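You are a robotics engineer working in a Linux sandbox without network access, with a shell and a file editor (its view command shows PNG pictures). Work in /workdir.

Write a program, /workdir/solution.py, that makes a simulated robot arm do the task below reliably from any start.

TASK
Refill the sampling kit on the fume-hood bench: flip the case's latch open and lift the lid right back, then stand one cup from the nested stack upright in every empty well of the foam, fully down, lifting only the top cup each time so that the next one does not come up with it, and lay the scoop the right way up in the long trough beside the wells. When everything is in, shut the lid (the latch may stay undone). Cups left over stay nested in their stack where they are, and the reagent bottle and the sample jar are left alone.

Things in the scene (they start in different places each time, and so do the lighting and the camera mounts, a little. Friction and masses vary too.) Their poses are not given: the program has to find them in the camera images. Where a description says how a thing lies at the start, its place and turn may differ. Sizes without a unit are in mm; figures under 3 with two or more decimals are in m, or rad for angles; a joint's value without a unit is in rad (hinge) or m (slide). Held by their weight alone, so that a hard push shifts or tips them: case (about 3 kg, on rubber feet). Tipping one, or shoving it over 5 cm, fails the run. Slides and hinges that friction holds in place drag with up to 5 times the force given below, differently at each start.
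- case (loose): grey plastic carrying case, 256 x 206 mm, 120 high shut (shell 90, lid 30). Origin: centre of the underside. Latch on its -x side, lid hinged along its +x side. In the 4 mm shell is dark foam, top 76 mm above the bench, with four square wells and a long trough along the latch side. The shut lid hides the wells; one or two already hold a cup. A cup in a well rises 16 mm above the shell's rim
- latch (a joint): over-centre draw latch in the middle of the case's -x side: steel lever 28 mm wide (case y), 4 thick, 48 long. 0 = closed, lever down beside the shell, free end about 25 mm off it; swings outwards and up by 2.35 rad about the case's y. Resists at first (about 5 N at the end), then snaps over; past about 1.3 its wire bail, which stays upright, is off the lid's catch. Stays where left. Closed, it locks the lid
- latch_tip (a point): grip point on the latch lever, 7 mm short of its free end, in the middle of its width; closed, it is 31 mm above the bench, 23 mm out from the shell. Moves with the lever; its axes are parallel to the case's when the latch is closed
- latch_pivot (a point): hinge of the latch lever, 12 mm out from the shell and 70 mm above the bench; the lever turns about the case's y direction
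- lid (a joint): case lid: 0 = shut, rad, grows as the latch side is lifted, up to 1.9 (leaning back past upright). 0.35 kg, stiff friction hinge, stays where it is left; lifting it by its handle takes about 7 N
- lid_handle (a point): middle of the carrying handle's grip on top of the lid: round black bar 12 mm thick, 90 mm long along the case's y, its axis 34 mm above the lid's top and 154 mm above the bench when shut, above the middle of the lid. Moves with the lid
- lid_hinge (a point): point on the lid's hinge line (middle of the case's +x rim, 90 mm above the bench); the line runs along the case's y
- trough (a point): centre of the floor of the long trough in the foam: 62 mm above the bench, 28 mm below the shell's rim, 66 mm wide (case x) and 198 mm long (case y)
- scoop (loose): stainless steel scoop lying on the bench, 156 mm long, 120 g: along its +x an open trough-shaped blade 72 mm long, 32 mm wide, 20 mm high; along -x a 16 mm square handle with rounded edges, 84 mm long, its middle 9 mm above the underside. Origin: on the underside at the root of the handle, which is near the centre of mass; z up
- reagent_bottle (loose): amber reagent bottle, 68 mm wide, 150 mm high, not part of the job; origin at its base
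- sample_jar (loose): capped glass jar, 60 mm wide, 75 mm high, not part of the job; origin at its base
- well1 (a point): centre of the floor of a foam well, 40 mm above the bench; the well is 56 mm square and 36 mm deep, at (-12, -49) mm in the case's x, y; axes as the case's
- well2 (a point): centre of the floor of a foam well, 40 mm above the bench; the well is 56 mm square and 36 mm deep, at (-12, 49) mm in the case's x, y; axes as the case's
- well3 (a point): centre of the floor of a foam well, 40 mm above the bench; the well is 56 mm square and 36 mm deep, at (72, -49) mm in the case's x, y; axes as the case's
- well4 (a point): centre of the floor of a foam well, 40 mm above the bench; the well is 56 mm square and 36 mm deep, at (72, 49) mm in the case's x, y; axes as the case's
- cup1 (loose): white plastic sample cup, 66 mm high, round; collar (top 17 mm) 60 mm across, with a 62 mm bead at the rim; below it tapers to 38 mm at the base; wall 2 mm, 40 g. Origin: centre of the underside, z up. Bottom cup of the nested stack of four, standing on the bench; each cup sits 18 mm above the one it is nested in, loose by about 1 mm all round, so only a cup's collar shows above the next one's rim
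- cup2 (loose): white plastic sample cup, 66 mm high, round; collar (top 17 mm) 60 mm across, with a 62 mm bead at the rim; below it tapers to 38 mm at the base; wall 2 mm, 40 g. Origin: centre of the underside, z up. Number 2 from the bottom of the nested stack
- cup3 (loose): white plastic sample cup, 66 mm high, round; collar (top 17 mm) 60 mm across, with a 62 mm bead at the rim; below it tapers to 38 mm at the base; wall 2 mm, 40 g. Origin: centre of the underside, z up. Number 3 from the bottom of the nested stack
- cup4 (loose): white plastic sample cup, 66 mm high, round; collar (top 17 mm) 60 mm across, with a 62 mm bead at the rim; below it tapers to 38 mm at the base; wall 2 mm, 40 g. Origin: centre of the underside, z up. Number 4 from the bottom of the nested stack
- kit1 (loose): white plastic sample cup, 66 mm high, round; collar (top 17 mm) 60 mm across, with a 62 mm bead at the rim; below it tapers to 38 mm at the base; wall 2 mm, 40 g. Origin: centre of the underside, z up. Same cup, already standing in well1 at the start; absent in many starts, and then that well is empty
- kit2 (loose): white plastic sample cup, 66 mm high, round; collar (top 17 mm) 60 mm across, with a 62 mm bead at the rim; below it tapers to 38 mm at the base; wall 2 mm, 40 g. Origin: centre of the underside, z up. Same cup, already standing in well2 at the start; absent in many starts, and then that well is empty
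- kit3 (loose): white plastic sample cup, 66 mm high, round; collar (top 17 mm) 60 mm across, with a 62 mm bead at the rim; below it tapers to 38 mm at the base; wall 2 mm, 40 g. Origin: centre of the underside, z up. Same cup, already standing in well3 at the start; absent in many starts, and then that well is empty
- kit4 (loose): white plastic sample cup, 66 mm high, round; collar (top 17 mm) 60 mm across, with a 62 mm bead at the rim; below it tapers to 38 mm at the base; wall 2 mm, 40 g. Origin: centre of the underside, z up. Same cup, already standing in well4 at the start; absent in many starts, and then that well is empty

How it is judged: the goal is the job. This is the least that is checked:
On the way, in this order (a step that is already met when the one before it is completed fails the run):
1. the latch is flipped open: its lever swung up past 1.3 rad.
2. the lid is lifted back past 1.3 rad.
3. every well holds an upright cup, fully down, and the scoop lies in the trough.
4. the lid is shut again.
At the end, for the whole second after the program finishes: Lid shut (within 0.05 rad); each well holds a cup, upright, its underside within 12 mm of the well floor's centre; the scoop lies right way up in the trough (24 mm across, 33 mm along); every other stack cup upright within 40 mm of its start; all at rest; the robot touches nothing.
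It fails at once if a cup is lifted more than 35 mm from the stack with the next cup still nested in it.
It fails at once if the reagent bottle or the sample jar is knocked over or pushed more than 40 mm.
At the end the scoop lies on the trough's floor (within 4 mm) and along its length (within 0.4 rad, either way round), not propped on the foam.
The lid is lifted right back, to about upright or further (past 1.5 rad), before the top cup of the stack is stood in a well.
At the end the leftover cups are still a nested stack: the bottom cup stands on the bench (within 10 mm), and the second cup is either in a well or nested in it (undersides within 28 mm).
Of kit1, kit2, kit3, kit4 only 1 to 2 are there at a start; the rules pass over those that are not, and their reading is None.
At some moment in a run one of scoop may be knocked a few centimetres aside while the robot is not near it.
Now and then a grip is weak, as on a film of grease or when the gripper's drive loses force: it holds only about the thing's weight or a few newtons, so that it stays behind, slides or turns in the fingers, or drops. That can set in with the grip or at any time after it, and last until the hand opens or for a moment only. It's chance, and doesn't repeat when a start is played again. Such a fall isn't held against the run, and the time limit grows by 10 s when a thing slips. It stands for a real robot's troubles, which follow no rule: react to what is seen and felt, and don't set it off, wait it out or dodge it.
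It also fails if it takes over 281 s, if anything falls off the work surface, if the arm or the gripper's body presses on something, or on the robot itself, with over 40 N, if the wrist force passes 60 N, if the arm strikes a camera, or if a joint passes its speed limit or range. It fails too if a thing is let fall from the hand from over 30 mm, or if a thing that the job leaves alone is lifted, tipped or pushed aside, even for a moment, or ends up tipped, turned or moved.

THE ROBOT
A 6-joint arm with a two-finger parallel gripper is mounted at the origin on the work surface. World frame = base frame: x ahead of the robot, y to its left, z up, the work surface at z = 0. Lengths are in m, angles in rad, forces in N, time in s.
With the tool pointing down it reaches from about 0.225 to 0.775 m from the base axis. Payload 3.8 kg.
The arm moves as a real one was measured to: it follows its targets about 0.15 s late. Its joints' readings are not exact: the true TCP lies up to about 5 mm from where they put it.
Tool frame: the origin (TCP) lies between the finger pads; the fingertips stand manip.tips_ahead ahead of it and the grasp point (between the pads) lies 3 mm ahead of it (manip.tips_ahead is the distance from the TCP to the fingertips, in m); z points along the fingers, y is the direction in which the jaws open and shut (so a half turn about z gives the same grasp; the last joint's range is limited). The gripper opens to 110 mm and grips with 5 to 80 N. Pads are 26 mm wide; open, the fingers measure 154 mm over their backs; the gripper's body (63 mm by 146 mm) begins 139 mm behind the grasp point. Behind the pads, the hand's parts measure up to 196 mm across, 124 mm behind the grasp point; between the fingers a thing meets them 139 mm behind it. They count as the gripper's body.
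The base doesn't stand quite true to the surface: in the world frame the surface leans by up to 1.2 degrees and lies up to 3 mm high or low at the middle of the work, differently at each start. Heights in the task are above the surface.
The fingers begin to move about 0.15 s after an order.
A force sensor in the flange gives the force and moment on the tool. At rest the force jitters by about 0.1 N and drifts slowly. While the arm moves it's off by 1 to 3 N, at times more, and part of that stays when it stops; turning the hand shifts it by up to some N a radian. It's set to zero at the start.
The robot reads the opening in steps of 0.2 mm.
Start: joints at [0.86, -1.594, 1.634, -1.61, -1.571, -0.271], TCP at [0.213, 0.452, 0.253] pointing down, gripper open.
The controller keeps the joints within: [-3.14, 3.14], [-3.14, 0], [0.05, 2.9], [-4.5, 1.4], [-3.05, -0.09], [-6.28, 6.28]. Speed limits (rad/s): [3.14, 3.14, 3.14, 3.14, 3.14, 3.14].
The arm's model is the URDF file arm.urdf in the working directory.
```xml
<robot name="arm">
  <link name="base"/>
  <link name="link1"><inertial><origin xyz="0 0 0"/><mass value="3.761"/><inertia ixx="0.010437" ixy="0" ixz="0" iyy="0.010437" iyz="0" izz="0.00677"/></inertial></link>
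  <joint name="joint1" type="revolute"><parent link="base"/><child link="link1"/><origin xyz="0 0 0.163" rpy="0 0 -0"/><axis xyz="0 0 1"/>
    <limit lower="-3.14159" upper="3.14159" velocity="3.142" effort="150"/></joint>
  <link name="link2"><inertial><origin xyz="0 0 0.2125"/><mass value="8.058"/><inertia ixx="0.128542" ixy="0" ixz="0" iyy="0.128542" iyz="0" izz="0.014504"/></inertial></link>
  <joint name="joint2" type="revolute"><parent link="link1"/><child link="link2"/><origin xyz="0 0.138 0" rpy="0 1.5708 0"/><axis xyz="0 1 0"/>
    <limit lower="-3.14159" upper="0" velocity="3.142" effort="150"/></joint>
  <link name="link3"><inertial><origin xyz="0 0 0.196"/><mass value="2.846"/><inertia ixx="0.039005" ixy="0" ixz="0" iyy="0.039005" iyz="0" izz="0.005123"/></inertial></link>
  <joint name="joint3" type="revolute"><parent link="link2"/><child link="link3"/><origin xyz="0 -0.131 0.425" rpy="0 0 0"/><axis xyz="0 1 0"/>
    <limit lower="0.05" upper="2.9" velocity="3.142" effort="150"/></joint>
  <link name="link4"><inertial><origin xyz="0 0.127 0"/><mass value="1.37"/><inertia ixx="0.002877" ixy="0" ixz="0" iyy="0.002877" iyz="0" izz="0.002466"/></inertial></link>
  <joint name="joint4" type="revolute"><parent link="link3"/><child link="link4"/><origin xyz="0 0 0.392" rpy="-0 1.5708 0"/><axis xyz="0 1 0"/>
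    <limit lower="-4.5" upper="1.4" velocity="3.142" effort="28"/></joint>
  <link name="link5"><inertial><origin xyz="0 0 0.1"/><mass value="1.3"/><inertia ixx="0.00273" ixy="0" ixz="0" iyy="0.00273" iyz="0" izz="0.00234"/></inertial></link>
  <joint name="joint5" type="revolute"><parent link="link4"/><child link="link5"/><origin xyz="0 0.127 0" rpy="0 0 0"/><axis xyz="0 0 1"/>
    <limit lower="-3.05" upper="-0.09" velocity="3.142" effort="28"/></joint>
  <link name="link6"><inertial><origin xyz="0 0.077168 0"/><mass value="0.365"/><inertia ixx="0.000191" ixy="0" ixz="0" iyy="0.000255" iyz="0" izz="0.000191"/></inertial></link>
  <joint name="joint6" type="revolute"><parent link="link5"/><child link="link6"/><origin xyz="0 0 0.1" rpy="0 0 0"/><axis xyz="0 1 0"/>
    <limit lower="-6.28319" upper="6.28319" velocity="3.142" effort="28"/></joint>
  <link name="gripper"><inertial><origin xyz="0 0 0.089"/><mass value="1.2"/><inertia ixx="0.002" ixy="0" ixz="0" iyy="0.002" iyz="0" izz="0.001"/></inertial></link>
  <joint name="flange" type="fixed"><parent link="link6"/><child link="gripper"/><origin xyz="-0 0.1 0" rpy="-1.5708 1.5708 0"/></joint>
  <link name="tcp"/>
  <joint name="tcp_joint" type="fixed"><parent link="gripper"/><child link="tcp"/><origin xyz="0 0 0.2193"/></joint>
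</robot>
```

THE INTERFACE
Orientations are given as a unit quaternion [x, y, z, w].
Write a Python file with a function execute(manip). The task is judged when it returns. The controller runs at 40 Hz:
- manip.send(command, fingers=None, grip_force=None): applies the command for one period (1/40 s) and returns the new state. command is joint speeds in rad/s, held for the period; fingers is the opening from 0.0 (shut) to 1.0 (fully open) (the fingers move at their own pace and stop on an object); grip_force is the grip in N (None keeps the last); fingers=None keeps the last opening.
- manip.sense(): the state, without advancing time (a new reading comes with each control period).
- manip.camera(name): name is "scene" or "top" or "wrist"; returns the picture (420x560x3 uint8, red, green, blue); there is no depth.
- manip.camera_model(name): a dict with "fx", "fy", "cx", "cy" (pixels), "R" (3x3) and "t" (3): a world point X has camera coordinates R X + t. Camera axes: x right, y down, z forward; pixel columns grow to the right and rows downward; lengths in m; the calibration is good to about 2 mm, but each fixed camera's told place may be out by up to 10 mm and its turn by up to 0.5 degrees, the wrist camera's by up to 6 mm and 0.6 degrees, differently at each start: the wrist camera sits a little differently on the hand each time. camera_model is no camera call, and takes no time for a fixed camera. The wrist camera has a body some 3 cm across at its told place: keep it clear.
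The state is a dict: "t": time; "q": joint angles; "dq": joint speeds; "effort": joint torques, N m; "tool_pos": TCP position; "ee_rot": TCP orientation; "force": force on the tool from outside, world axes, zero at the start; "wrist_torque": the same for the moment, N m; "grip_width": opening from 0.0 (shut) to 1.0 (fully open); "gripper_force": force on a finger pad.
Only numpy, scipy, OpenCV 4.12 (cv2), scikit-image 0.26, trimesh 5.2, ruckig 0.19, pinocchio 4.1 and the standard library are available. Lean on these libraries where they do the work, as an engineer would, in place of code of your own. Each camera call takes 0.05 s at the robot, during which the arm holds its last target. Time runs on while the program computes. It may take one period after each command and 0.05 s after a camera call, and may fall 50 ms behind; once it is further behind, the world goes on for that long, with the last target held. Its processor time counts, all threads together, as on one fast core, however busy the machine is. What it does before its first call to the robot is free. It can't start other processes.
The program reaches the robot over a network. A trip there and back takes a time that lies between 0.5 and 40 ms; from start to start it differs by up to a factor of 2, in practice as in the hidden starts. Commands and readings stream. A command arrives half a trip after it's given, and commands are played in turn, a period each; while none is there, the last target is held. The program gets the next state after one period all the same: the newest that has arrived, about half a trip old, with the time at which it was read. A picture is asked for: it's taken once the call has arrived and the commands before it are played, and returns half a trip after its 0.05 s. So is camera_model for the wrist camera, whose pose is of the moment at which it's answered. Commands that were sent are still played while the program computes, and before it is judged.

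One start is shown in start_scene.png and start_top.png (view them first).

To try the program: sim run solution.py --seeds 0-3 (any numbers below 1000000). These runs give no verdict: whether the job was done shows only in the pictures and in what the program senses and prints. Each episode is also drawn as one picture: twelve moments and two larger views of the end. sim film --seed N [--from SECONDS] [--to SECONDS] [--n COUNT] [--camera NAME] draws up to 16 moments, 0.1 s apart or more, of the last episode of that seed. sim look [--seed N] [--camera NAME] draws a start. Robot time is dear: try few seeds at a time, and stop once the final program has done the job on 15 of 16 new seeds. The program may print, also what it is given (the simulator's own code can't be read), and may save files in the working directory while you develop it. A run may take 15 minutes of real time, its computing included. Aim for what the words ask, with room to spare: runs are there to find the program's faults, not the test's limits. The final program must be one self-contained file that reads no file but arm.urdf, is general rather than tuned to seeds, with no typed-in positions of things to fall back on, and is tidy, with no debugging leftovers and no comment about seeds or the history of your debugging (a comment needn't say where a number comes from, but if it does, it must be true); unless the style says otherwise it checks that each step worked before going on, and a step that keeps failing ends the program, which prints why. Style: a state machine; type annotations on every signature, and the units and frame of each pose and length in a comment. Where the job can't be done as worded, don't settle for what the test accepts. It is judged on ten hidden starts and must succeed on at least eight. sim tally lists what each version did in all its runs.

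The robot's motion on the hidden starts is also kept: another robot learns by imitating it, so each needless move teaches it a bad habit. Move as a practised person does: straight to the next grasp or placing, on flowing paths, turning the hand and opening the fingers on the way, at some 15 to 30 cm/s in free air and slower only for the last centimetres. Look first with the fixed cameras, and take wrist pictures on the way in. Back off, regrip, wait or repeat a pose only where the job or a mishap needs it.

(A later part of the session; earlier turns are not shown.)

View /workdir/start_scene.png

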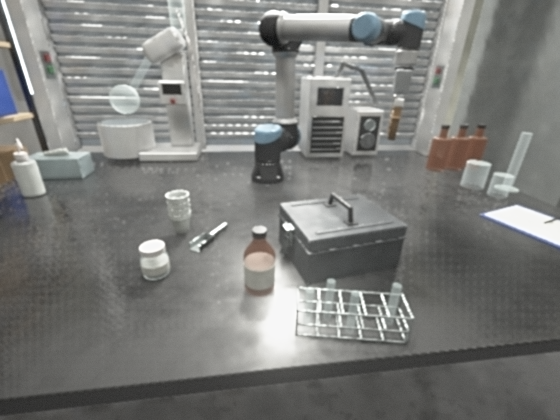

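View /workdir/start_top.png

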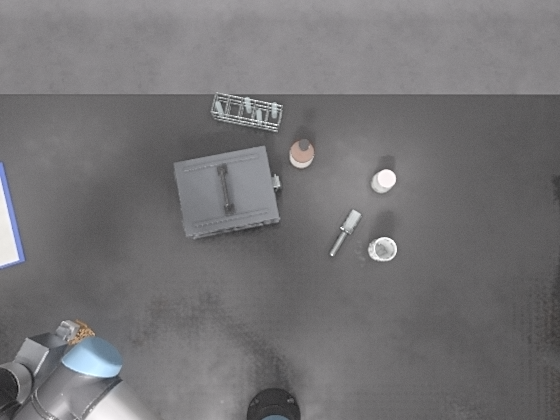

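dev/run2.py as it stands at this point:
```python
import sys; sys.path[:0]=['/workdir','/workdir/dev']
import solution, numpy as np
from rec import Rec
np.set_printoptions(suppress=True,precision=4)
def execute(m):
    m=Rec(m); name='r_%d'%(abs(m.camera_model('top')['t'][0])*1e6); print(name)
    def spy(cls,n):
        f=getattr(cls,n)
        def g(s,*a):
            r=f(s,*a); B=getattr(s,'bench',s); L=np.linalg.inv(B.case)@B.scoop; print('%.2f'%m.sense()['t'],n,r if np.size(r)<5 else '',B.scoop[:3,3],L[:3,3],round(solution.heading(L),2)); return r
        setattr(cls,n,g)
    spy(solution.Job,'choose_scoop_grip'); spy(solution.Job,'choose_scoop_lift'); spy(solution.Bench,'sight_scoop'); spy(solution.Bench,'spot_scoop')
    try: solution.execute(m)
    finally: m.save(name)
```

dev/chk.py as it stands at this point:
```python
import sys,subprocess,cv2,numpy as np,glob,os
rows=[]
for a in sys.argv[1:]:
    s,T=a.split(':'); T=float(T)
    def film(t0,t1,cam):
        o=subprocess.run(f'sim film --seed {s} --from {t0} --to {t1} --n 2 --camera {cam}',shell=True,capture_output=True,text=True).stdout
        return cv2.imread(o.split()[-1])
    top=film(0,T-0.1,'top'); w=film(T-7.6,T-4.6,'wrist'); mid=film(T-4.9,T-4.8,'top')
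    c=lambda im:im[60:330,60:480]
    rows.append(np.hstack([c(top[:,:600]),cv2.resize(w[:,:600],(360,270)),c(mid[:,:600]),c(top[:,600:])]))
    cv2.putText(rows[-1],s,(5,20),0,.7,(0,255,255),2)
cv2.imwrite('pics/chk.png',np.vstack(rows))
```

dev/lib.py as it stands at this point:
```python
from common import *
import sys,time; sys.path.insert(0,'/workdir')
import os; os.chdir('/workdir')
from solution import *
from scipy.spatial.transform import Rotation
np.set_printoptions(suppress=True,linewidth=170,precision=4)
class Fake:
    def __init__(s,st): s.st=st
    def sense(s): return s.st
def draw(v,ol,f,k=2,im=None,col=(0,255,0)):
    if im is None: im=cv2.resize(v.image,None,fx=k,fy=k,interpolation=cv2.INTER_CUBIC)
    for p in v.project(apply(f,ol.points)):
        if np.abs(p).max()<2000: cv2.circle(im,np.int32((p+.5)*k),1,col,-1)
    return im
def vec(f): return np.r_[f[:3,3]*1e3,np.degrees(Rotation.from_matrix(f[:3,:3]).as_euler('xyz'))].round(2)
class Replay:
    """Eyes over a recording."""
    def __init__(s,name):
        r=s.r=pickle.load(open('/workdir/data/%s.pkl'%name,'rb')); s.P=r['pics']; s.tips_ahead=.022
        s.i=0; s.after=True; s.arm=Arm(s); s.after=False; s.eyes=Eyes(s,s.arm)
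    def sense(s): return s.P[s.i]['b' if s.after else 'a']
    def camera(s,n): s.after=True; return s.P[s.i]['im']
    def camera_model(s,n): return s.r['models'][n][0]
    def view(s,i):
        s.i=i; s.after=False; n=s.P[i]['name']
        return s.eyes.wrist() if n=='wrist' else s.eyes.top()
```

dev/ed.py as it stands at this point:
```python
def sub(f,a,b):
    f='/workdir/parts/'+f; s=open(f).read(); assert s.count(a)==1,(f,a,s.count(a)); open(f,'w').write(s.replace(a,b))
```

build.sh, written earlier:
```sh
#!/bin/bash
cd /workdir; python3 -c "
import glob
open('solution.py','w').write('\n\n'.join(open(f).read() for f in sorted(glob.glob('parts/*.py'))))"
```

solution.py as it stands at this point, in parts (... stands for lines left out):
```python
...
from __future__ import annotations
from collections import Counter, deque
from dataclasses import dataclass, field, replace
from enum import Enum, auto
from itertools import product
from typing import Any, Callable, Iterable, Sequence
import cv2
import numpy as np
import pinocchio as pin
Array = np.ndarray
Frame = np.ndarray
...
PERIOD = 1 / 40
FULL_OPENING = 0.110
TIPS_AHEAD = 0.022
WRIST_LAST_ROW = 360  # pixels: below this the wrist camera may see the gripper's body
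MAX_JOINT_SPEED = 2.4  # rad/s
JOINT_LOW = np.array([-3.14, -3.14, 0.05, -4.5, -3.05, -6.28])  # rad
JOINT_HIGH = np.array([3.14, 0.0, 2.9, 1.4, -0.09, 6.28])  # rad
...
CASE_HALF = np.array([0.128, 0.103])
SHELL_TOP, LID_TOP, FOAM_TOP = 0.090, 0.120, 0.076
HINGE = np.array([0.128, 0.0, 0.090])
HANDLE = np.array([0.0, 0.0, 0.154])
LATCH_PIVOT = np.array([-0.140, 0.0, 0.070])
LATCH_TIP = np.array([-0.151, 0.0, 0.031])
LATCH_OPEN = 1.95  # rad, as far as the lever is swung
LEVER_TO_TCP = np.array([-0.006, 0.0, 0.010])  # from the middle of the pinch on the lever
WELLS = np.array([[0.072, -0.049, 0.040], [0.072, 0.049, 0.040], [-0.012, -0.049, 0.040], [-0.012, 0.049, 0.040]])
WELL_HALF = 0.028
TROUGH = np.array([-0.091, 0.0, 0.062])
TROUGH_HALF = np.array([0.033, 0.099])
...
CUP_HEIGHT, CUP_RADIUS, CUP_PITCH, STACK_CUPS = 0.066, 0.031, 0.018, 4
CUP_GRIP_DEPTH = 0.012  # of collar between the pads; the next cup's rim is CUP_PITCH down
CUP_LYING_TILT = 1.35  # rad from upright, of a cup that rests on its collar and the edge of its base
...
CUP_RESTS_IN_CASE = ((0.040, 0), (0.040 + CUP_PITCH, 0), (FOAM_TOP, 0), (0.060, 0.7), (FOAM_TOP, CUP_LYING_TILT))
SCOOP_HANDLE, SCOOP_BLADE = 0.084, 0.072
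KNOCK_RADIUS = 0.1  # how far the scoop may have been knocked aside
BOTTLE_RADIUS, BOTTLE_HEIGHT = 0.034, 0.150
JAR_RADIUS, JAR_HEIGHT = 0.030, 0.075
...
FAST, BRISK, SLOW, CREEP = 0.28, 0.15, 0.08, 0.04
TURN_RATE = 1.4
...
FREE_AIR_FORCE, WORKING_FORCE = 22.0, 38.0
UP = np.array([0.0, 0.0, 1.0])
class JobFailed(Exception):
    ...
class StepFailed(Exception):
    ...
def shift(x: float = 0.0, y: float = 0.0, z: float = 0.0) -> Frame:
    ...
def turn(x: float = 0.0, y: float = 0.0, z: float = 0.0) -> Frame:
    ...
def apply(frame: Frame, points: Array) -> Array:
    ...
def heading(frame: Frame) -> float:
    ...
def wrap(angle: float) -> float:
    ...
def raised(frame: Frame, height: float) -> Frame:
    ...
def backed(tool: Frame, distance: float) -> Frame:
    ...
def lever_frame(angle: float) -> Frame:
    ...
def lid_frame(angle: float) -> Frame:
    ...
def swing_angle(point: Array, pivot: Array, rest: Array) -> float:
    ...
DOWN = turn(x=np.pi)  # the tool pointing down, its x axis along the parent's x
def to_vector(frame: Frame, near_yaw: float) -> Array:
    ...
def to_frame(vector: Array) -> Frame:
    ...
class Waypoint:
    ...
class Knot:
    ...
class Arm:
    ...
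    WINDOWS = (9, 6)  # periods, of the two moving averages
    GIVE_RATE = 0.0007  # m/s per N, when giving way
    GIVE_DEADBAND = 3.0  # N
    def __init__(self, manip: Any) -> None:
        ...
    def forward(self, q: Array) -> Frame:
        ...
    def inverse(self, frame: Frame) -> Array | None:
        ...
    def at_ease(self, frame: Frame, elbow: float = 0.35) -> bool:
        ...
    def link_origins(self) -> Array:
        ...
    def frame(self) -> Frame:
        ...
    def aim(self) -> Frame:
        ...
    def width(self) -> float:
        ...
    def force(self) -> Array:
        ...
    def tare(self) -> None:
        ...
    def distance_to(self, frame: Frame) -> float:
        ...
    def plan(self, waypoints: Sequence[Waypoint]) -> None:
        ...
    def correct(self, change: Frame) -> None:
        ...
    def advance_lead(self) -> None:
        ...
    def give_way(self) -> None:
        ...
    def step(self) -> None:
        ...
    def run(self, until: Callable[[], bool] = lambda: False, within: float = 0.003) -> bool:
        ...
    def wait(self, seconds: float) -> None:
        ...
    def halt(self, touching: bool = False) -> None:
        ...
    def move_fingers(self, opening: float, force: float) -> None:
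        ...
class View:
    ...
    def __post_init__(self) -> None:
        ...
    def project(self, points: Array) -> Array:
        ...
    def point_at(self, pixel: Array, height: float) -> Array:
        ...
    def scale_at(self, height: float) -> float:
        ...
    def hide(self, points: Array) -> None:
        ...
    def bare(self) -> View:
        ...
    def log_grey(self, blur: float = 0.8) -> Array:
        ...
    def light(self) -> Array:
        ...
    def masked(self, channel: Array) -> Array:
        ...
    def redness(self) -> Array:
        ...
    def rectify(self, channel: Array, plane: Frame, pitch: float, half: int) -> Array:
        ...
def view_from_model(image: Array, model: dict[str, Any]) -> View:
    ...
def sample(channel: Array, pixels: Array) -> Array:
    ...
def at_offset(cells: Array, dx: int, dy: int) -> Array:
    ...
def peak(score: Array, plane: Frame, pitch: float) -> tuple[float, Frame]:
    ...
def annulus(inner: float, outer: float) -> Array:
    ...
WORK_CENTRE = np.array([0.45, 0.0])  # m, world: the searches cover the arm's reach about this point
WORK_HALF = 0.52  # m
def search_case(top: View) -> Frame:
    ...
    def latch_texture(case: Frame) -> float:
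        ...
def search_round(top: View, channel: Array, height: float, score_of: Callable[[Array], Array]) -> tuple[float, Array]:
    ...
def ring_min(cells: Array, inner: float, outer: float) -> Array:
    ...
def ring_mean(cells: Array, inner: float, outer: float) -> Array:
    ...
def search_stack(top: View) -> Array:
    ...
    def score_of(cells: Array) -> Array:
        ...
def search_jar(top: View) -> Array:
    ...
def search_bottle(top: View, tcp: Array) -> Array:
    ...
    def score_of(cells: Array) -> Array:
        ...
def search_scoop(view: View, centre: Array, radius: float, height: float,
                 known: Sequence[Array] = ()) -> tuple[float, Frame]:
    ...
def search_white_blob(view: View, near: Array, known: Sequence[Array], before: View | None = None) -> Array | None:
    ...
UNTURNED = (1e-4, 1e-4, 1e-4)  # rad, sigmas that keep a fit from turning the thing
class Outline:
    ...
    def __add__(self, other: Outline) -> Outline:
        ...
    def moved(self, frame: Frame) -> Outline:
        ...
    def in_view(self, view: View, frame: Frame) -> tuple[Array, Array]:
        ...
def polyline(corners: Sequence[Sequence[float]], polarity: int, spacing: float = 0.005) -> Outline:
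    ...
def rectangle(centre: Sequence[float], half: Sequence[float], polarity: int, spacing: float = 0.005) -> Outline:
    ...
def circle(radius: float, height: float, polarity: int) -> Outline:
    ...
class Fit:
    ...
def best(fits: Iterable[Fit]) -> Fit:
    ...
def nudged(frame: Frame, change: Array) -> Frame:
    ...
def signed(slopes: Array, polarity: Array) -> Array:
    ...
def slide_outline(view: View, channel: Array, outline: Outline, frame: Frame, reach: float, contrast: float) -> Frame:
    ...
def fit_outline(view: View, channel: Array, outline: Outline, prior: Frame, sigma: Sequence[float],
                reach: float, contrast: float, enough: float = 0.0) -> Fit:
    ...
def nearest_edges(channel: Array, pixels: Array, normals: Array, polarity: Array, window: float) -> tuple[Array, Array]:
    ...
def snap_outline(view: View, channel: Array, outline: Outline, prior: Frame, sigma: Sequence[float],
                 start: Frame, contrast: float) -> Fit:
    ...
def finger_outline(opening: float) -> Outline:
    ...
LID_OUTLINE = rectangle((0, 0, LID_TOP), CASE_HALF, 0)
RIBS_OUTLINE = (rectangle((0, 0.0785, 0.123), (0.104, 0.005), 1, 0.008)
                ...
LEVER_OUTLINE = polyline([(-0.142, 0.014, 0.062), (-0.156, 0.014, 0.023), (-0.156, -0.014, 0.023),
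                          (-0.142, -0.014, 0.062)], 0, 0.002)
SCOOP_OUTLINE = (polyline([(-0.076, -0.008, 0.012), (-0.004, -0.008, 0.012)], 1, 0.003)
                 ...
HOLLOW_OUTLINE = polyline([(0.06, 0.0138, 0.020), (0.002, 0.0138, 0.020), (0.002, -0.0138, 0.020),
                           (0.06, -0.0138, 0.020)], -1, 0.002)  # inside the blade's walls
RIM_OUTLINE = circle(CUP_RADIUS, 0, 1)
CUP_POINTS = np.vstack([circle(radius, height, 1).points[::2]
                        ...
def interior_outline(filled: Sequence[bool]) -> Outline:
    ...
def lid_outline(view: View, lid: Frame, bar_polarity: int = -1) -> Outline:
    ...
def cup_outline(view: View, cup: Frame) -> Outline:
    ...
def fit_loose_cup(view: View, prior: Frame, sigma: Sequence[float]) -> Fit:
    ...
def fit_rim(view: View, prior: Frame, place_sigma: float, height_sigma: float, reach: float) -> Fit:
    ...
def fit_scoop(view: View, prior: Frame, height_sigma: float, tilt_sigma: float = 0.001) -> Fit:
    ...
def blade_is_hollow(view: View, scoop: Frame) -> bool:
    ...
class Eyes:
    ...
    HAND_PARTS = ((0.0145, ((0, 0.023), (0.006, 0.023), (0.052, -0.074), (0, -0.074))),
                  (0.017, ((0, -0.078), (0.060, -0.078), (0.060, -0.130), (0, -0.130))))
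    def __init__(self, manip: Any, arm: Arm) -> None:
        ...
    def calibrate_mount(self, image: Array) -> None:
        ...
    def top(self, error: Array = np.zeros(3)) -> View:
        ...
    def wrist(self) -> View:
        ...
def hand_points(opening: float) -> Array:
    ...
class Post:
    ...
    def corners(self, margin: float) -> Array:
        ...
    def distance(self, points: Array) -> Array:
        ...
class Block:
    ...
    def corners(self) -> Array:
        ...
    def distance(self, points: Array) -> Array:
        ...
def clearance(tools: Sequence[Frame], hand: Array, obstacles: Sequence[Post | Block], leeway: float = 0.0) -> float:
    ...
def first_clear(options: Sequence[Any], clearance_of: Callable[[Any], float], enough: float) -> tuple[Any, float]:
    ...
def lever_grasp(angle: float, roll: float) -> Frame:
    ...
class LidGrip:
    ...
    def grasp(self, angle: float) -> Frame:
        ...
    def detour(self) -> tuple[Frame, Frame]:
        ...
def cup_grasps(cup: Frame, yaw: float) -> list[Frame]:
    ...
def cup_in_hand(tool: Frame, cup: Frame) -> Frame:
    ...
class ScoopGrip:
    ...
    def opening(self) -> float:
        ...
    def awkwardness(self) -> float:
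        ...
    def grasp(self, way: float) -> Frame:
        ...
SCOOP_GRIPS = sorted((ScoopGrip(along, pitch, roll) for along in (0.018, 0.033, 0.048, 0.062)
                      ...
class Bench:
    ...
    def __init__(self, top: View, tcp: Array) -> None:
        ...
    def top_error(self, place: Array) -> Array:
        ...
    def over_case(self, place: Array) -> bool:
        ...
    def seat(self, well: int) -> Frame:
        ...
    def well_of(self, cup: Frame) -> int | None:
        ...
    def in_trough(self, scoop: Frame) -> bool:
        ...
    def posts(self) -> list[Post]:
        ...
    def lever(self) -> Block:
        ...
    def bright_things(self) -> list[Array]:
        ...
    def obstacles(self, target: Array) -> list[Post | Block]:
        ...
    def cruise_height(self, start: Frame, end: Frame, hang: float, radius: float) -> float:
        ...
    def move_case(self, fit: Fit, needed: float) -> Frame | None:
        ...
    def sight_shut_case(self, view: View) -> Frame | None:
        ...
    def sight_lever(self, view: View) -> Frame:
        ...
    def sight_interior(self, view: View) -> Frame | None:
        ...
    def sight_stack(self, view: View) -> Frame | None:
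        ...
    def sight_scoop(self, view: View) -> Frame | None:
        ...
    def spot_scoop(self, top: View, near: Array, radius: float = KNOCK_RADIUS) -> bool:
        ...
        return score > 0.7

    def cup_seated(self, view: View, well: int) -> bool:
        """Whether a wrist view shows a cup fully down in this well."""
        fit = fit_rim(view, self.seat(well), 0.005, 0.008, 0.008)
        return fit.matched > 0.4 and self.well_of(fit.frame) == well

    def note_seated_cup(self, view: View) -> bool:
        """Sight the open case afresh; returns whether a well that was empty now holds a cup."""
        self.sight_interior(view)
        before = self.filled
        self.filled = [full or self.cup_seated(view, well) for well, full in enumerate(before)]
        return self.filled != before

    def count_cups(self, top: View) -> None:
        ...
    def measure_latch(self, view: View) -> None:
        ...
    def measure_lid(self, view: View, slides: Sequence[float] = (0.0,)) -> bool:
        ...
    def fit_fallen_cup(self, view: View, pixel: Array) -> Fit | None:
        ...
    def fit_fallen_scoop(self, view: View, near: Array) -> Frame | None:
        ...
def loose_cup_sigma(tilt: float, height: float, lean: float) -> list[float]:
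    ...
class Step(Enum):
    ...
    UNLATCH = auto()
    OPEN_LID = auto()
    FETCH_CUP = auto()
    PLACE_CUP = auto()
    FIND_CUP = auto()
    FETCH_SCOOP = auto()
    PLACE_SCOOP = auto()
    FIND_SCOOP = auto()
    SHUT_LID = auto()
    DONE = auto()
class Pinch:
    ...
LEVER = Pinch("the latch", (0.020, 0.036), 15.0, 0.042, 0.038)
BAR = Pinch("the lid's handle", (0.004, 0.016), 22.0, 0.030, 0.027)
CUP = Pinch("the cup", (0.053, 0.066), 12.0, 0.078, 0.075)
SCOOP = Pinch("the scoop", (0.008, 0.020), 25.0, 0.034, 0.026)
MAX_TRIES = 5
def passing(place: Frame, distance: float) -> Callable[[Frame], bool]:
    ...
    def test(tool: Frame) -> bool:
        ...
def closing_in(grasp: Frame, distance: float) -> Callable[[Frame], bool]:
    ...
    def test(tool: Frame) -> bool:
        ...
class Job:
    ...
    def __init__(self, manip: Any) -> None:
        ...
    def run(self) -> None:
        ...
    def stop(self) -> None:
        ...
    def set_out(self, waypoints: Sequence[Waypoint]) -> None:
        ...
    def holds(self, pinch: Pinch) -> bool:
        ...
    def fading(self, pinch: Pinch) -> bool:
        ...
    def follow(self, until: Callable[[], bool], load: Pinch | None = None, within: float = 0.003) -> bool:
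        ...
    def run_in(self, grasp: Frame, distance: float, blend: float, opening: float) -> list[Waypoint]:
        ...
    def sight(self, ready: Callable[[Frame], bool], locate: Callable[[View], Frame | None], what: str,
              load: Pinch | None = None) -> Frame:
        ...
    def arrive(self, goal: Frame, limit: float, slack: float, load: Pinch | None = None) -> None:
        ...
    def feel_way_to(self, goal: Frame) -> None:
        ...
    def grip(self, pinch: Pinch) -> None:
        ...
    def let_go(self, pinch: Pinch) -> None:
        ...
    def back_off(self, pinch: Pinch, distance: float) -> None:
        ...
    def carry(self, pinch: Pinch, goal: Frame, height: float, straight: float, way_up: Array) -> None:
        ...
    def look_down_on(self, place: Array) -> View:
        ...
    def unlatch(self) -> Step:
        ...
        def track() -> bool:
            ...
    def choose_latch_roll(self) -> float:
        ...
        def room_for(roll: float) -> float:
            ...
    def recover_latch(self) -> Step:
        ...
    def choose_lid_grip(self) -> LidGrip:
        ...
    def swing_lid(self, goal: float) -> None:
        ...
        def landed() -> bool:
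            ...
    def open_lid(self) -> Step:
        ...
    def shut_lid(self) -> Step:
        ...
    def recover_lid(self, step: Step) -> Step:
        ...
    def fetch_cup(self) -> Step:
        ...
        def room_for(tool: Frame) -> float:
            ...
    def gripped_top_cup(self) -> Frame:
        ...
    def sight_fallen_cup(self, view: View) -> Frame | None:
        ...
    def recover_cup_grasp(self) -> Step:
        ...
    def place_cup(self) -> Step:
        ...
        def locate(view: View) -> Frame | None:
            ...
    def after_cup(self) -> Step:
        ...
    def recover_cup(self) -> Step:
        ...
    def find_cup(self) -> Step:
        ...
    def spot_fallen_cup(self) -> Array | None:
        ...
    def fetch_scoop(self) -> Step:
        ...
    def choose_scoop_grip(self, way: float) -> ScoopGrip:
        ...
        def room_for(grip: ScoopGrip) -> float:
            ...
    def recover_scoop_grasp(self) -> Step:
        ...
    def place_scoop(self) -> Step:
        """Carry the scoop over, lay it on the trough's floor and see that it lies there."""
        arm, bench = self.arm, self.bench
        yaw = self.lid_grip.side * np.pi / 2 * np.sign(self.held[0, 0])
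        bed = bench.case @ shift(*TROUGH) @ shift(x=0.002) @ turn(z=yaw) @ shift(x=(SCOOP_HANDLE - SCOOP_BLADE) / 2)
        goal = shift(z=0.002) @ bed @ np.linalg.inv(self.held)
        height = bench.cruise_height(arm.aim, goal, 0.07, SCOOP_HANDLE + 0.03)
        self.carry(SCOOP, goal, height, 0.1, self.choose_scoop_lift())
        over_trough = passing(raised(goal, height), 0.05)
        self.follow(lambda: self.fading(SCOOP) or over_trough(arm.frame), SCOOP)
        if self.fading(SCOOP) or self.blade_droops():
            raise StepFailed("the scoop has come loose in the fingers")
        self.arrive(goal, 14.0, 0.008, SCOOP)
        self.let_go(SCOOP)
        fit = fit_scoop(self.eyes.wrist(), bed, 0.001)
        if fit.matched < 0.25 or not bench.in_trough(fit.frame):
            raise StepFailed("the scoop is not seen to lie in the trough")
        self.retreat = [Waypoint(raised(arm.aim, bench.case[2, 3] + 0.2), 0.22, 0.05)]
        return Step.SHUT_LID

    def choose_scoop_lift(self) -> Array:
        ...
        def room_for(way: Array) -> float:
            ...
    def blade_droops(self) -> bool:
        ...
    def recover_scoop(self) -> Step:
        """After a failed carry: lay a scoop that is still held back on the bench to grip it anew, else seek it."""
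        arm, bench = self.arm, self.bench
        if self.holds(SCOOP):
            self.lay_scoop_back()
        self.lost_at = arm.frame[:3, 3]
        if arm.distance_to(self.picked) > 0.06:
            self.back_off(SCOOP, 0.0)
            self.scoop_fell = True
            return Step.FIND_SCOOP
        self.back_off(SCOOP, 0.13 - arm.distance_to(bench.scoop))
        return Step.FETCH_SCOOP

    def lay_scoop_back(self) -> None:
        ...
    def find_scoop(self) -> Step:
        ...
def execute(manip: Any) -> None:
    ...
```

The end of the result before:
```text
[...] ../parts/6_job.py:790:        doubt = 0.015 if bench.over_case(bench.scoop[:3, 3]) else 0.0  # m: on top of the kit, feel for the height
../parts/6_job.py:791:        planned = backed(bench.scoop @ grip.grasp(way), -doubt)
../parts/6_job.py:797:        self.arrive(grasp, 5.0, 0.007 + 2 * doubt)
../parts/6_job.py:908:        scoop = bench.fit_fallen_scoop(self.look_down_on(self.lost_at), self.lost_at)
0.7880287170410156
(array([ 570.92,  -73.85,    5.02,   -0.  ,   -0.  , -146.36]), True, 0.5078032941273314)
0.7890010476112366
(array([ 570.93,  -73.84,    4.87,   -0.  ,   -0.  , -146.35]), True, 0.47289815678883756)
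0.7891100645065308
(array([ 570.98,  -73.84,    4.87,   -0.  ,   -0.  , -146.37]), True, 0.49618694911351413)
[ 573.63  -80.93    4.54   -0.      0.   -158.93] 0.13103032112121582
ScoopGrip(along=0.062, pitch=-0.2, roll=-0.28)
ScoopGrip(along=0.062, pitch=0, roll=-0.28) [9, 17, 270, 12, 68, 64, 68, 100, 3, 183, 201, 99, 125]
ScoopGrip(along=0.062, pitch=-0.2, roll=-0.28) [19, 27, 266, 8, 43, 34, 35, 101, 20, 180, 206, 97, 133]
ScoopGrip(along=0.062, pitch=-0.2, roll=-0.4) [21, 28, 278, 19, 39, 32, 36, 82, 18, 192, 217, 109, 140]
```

```bash
cd /workdir; sim run dev/run2.py --seeds 219,174,176 | tee /tmp/o.txt | grep -v "drawn\|printed\|spot_"; python3 dev/chk.py $(grep -oP '^seed \K\d+: ran \([\d.]+' /tmp/o.txt | sed 's/ ran (//')
```

View /workdir/pics/chk.png

```text
seed 219: ran (43.28 s, 0.32 s of it while the program computed)
  peaks (forces smoothed over 0.04 s; joint_speed as a share of its limit): {'wrist_N': 25.13, 'joint_speed': 0.51}
    r_12644
    24.55 choose_scoop_grip ScoopGrip(along=0.062, pitch=-0.2, roll=-0.28) [ 0.5718 -0.0763  0.0042] [-0.1817  0.0142  0.0003] 1.67
    26.40 sight_scoop  [ 0.5708 -0.0802  0.0039] [-0.1854  0.0159  0.0001] 1.73
    27.68 choose_scoop_lift [-0.     -0.435   0.9004] [ 0.5708 -0.0802  0.0039] [-0.1854  0.0159  0.0001] 1.73
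    PLACE_SCOOP: the scoop is not seen to lie in the trough
    FIND_SCOOP: no scoop that lies the right way up is in the wrist picture
    The kit is refilled and its lid is shut.
seed 174: ran (40.68 s, 0.28 s of it while the program computed)
  peaks (forces smoothed over 0.04 s; joint_speed as a share of its limit): {'wrist_N': 26.55, 'joint_speed': 0.65}
    r_9970
    25.75 choose_scoop_grip ScoopGrip(along=0.062, pitch=-0.35, roll=0) [ 0.562  -0.017   0.0033] [-0.1891 -0.0419  0.0014] -1.45
    27.65 sight_scoop  [ 0.5602 -0.0176  0.0036] [-0.1897 -0.0402  0.0017] -1.44
    28.93 choose_scoop_lift [-0.1478 -0.2559  0.9553] [ 0.5602 -0.0176  0.0036] [-0.1897 -0.0402  0.0017] -1.44
    The kit is refilled and its lid is shut.
seed 176: ran (49.64 s, 0.21 s of it while the program computed)
  peaks (forces smoothed over 0.04 s; joint_speed as a share of its limit): {'wrist_N': 25.55, 'joint_speed': 0.6}
    r_43505
    34.60 choose_scoop_grip ScoopGrip(along=0.018, pitch=0, roll=-0.4) [ 0.5168 -0.03    0.0027] [-0.1563  0.1036 -0.0004] 1.6
    36.38 sight_scoop  [ 0.5177 -0.0383  0.0031] [-0.1646  0.1041 -0.0003] 1.6
    37.62 choose_scoop_lift [-0.1294 -0.0747  0.9888] [ 0.5177 -0.0383  0.0031] [-0.1646  0.1041 -0.0003] 1.6
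    The kit is refilled and its lid is shut.
3 run
```

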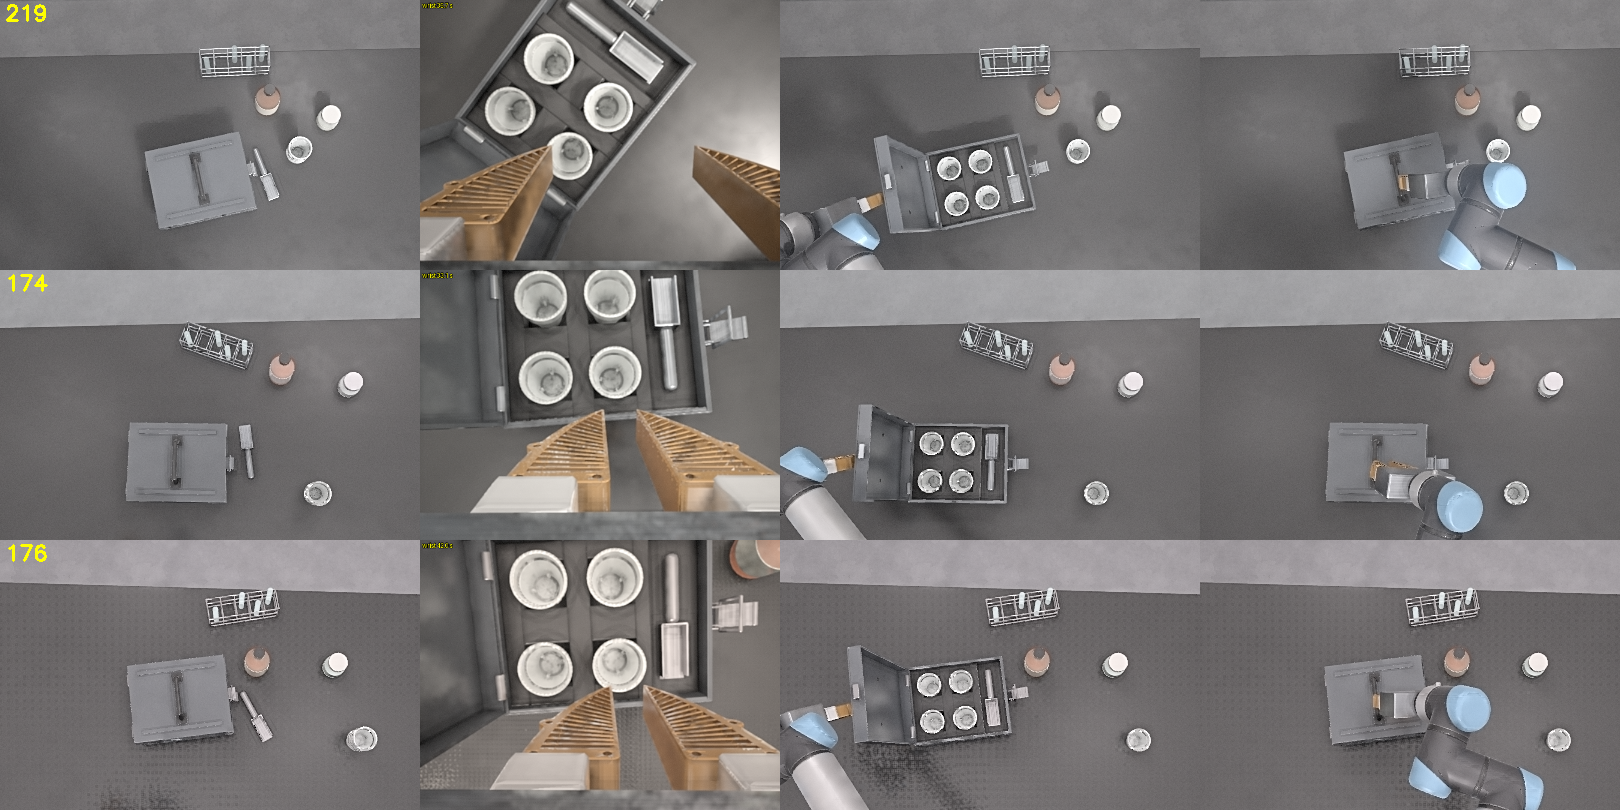

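```bash
cd /workdir/dev; cat > t46.py <<'E'
from lib import *
R=Replay('r_12644'); print([(i,p['name'][0],round(p['a']['t'],1)) for i,p in enumerate(R.P) if i>13])
b=Bench(R.view(1),R.arm.frame[:3,3]); b.sight_shut_case(R.view(2)); b.sight_shut_case(R.view(4)); b.sight_stack(R.view(5)); b.stack=shift(z=-.036)@b.stack; b.filled=[True]*4; b.latch_angle=1.93; b.lid_angle=1.8
b.sight_interior(R.view(18)); ims=[]
bed=b.case @ shift(*TROUGH) @ shift(x=0.002) @ turn(z=np.pi/2) @ shift(x=0.006)
for i in (17,18,20):
    v=R.view(i); f=fit_scoop(v,bed,.001); print(i,'bed',f.matched,vec(np.linalg.inv(bed)@f.frame))
    near=R.P[17]['a']['tool_pos']; s,fr=search_scoop(v,np.array(near),.17,b.case[2,3]+TROUGH[2],b.bright_things()); g=fit_scoop(v,fr,.001,.001); print('  search',s,g.matched,vec(np.linalg.inv(bed)@g.frame),blade_is_hollow(v,g.frame))
    ims.append(cv2.resize(draw(v,SCOOP_OUTLINE,f.frame),None,fx=.6,fy=.6))
cv2.imwrite('pics/t.png',np.hstack(ims)[...,::-1])
E
python3 t46.py
```

View /workdir/pics/t.png

```text
[(14, 'w', 24.3), (15, 't', 24.4), (16, 'w', 26.4), (17, 'w', 31.0), (18, 'w', 33.5), (19, 't', 33.5), (20, 'w', 34.8), (21, 't', 37.7), (22, 'w', 41.8)]
17 bed 0.24193548387096775 [ 2.04 -1.13  0.01 -0.    0.    0.27]
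  search 0.6263466477394104 0.1300688467465966 [-28.5    1.22   0.3    0.23  -0.34   8.21] False
18 bed 0.5161290322580645 [-2.27 -0.06  0.05 -0.   -0.    1.78]
  search 1.1534574031829834 0.5161290322580645 [-4.66 -0.13  0.55  0.27 -0.31  1.74] True
20 bed 0.5080645161290323 [-1.04 -0.14 -0.06  0.   -0.    0.5 ]
  search 1.159745216369629 0.532258064516129 [-2.84 -0.05  0.37  0.28 -0.31  0.65] True
```

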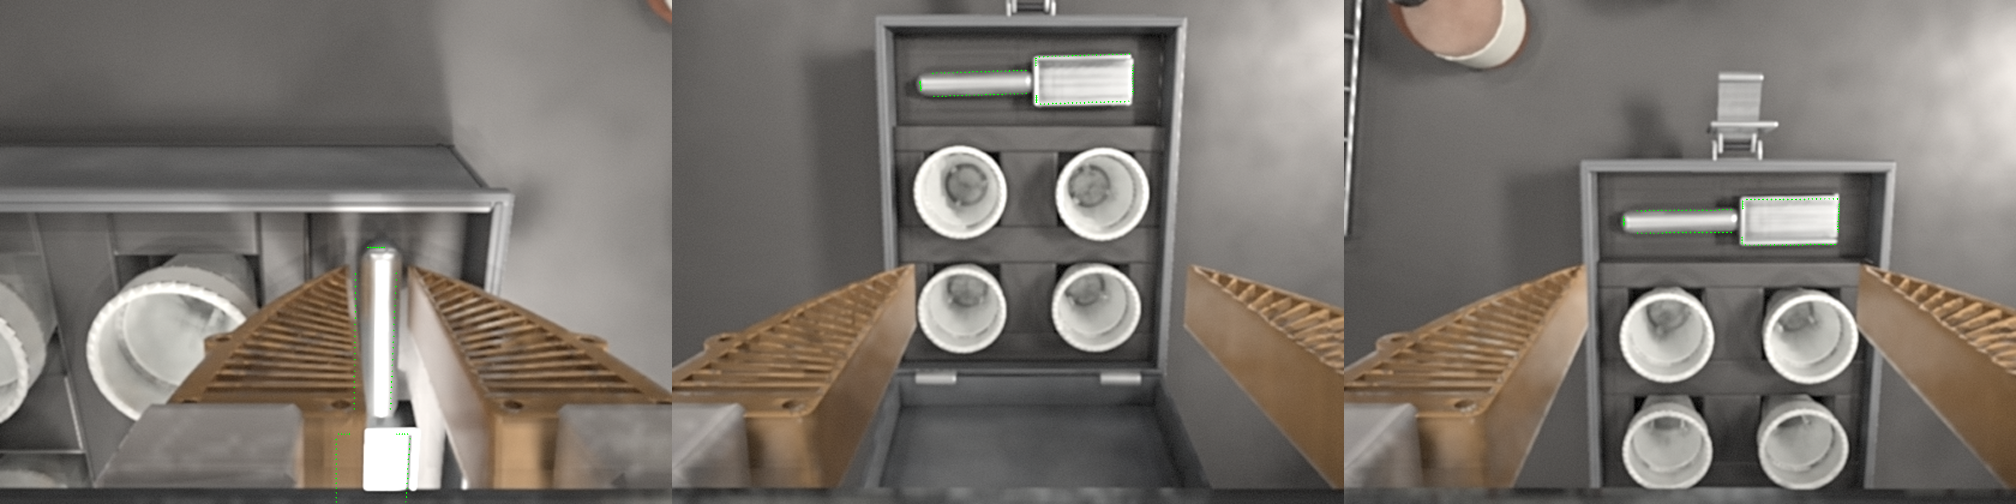

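```bash
cd /workdir/dev; python3 - <<'E'
from ed import sub
sub('6_job.py','''        fit = fit_scoop(self.eyes.wrist(), bed, 0.001)
        if fit.matched < 0.25 or not bench.in_trough(fit.frame):
            raise StepFailed("the scoop is not seen to lie in the trough")
''','''        if not bench.scoop_bedded(self.eyes.wrist(), bed):
            self.back_off(SCOOP, 0.1)  # the fingers may have hidden too much of it
            if not bench.scoop_bedded(self.eyes.wrist(), bed):
                raise StepFailed("the scoop is not seen to lie in the trough")
''')
sub('6_job.py','''    def note_seated_cup(self''','''    def scoop_bedded(self, view: View, bed: Frame) -> bool:
        """Whether a wrist view shows the scoop lying in the trough, near the frame (world) at which it was put."""
        fit = fit_scoop(view, bed, 0.001)
        return fit.matched > 0.22 and self.in_trough(fit.frame)

    def note_seated_cup(self''')
sub('6_job.py','''            self.back_off(SCOOP, 0.0)
            self.scoop_fell = True
''','''            self.scoop_fell |= arm.opening == 0  # it was not let go on purpose
            self.back_off(SCOOP, 0.0)
''')
E
../build.sh; cd ..; awk 'length>120' solution.py; sim run solution.py --seeds 220-223 | tee /tmp/o.txt | grep -v "drawn\|printed"; python3 dev/chk.py $(grep -oP '^seed \K\d+: ran \([\d.]+' /tmp/o.txt | sed 's/ ran (//')
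```

View /workdir/pics/chk.png

```text
seed 220: ran (42.91 s, 0.16 s of it while the program computed)
  peaks (forces smoothed over 0.04 s; joint_speed as a share of its limit): {'wrist_N': 25.56, 'joint_speed': 0.55}
    FETCH_SCOOP: the scoop has moved
    The kit is refilled and its lid is shut.
seed 221: ran (43.83 s, 0.21 s of it while the program computed)
  peaks (forces smoothed over 0.04 s; joint_speed as a share of its limit): {'wrist_N': 24.41, 'joint_speed': 0.4}
    The kit is refilled and its lid is shut.
seed 222: ran (50.02 s, 0.17 s of it while the program computed)
  peaks (forces smoothed over 0.04 s; joint_speed as a share of its limit): {'wrist_N': 27.37, 'joint_speed': 0.59}
    PLACE_CUP: the grip on the cup faded
    FETCH_SCOOP: the scoop does not show in the wrist picture
    The kit is refilled and its lid is shut.
seed 223: ran (51.66 s, 0.09 s of it while the program computed)
  peaks (forces smoothed over 0.04 s; joint_speed as a share of its limit): {'wrist_N': 20.48, 'joint_speed': 0.35}
    The kit is refilled and its lid is shut.
4 run
```

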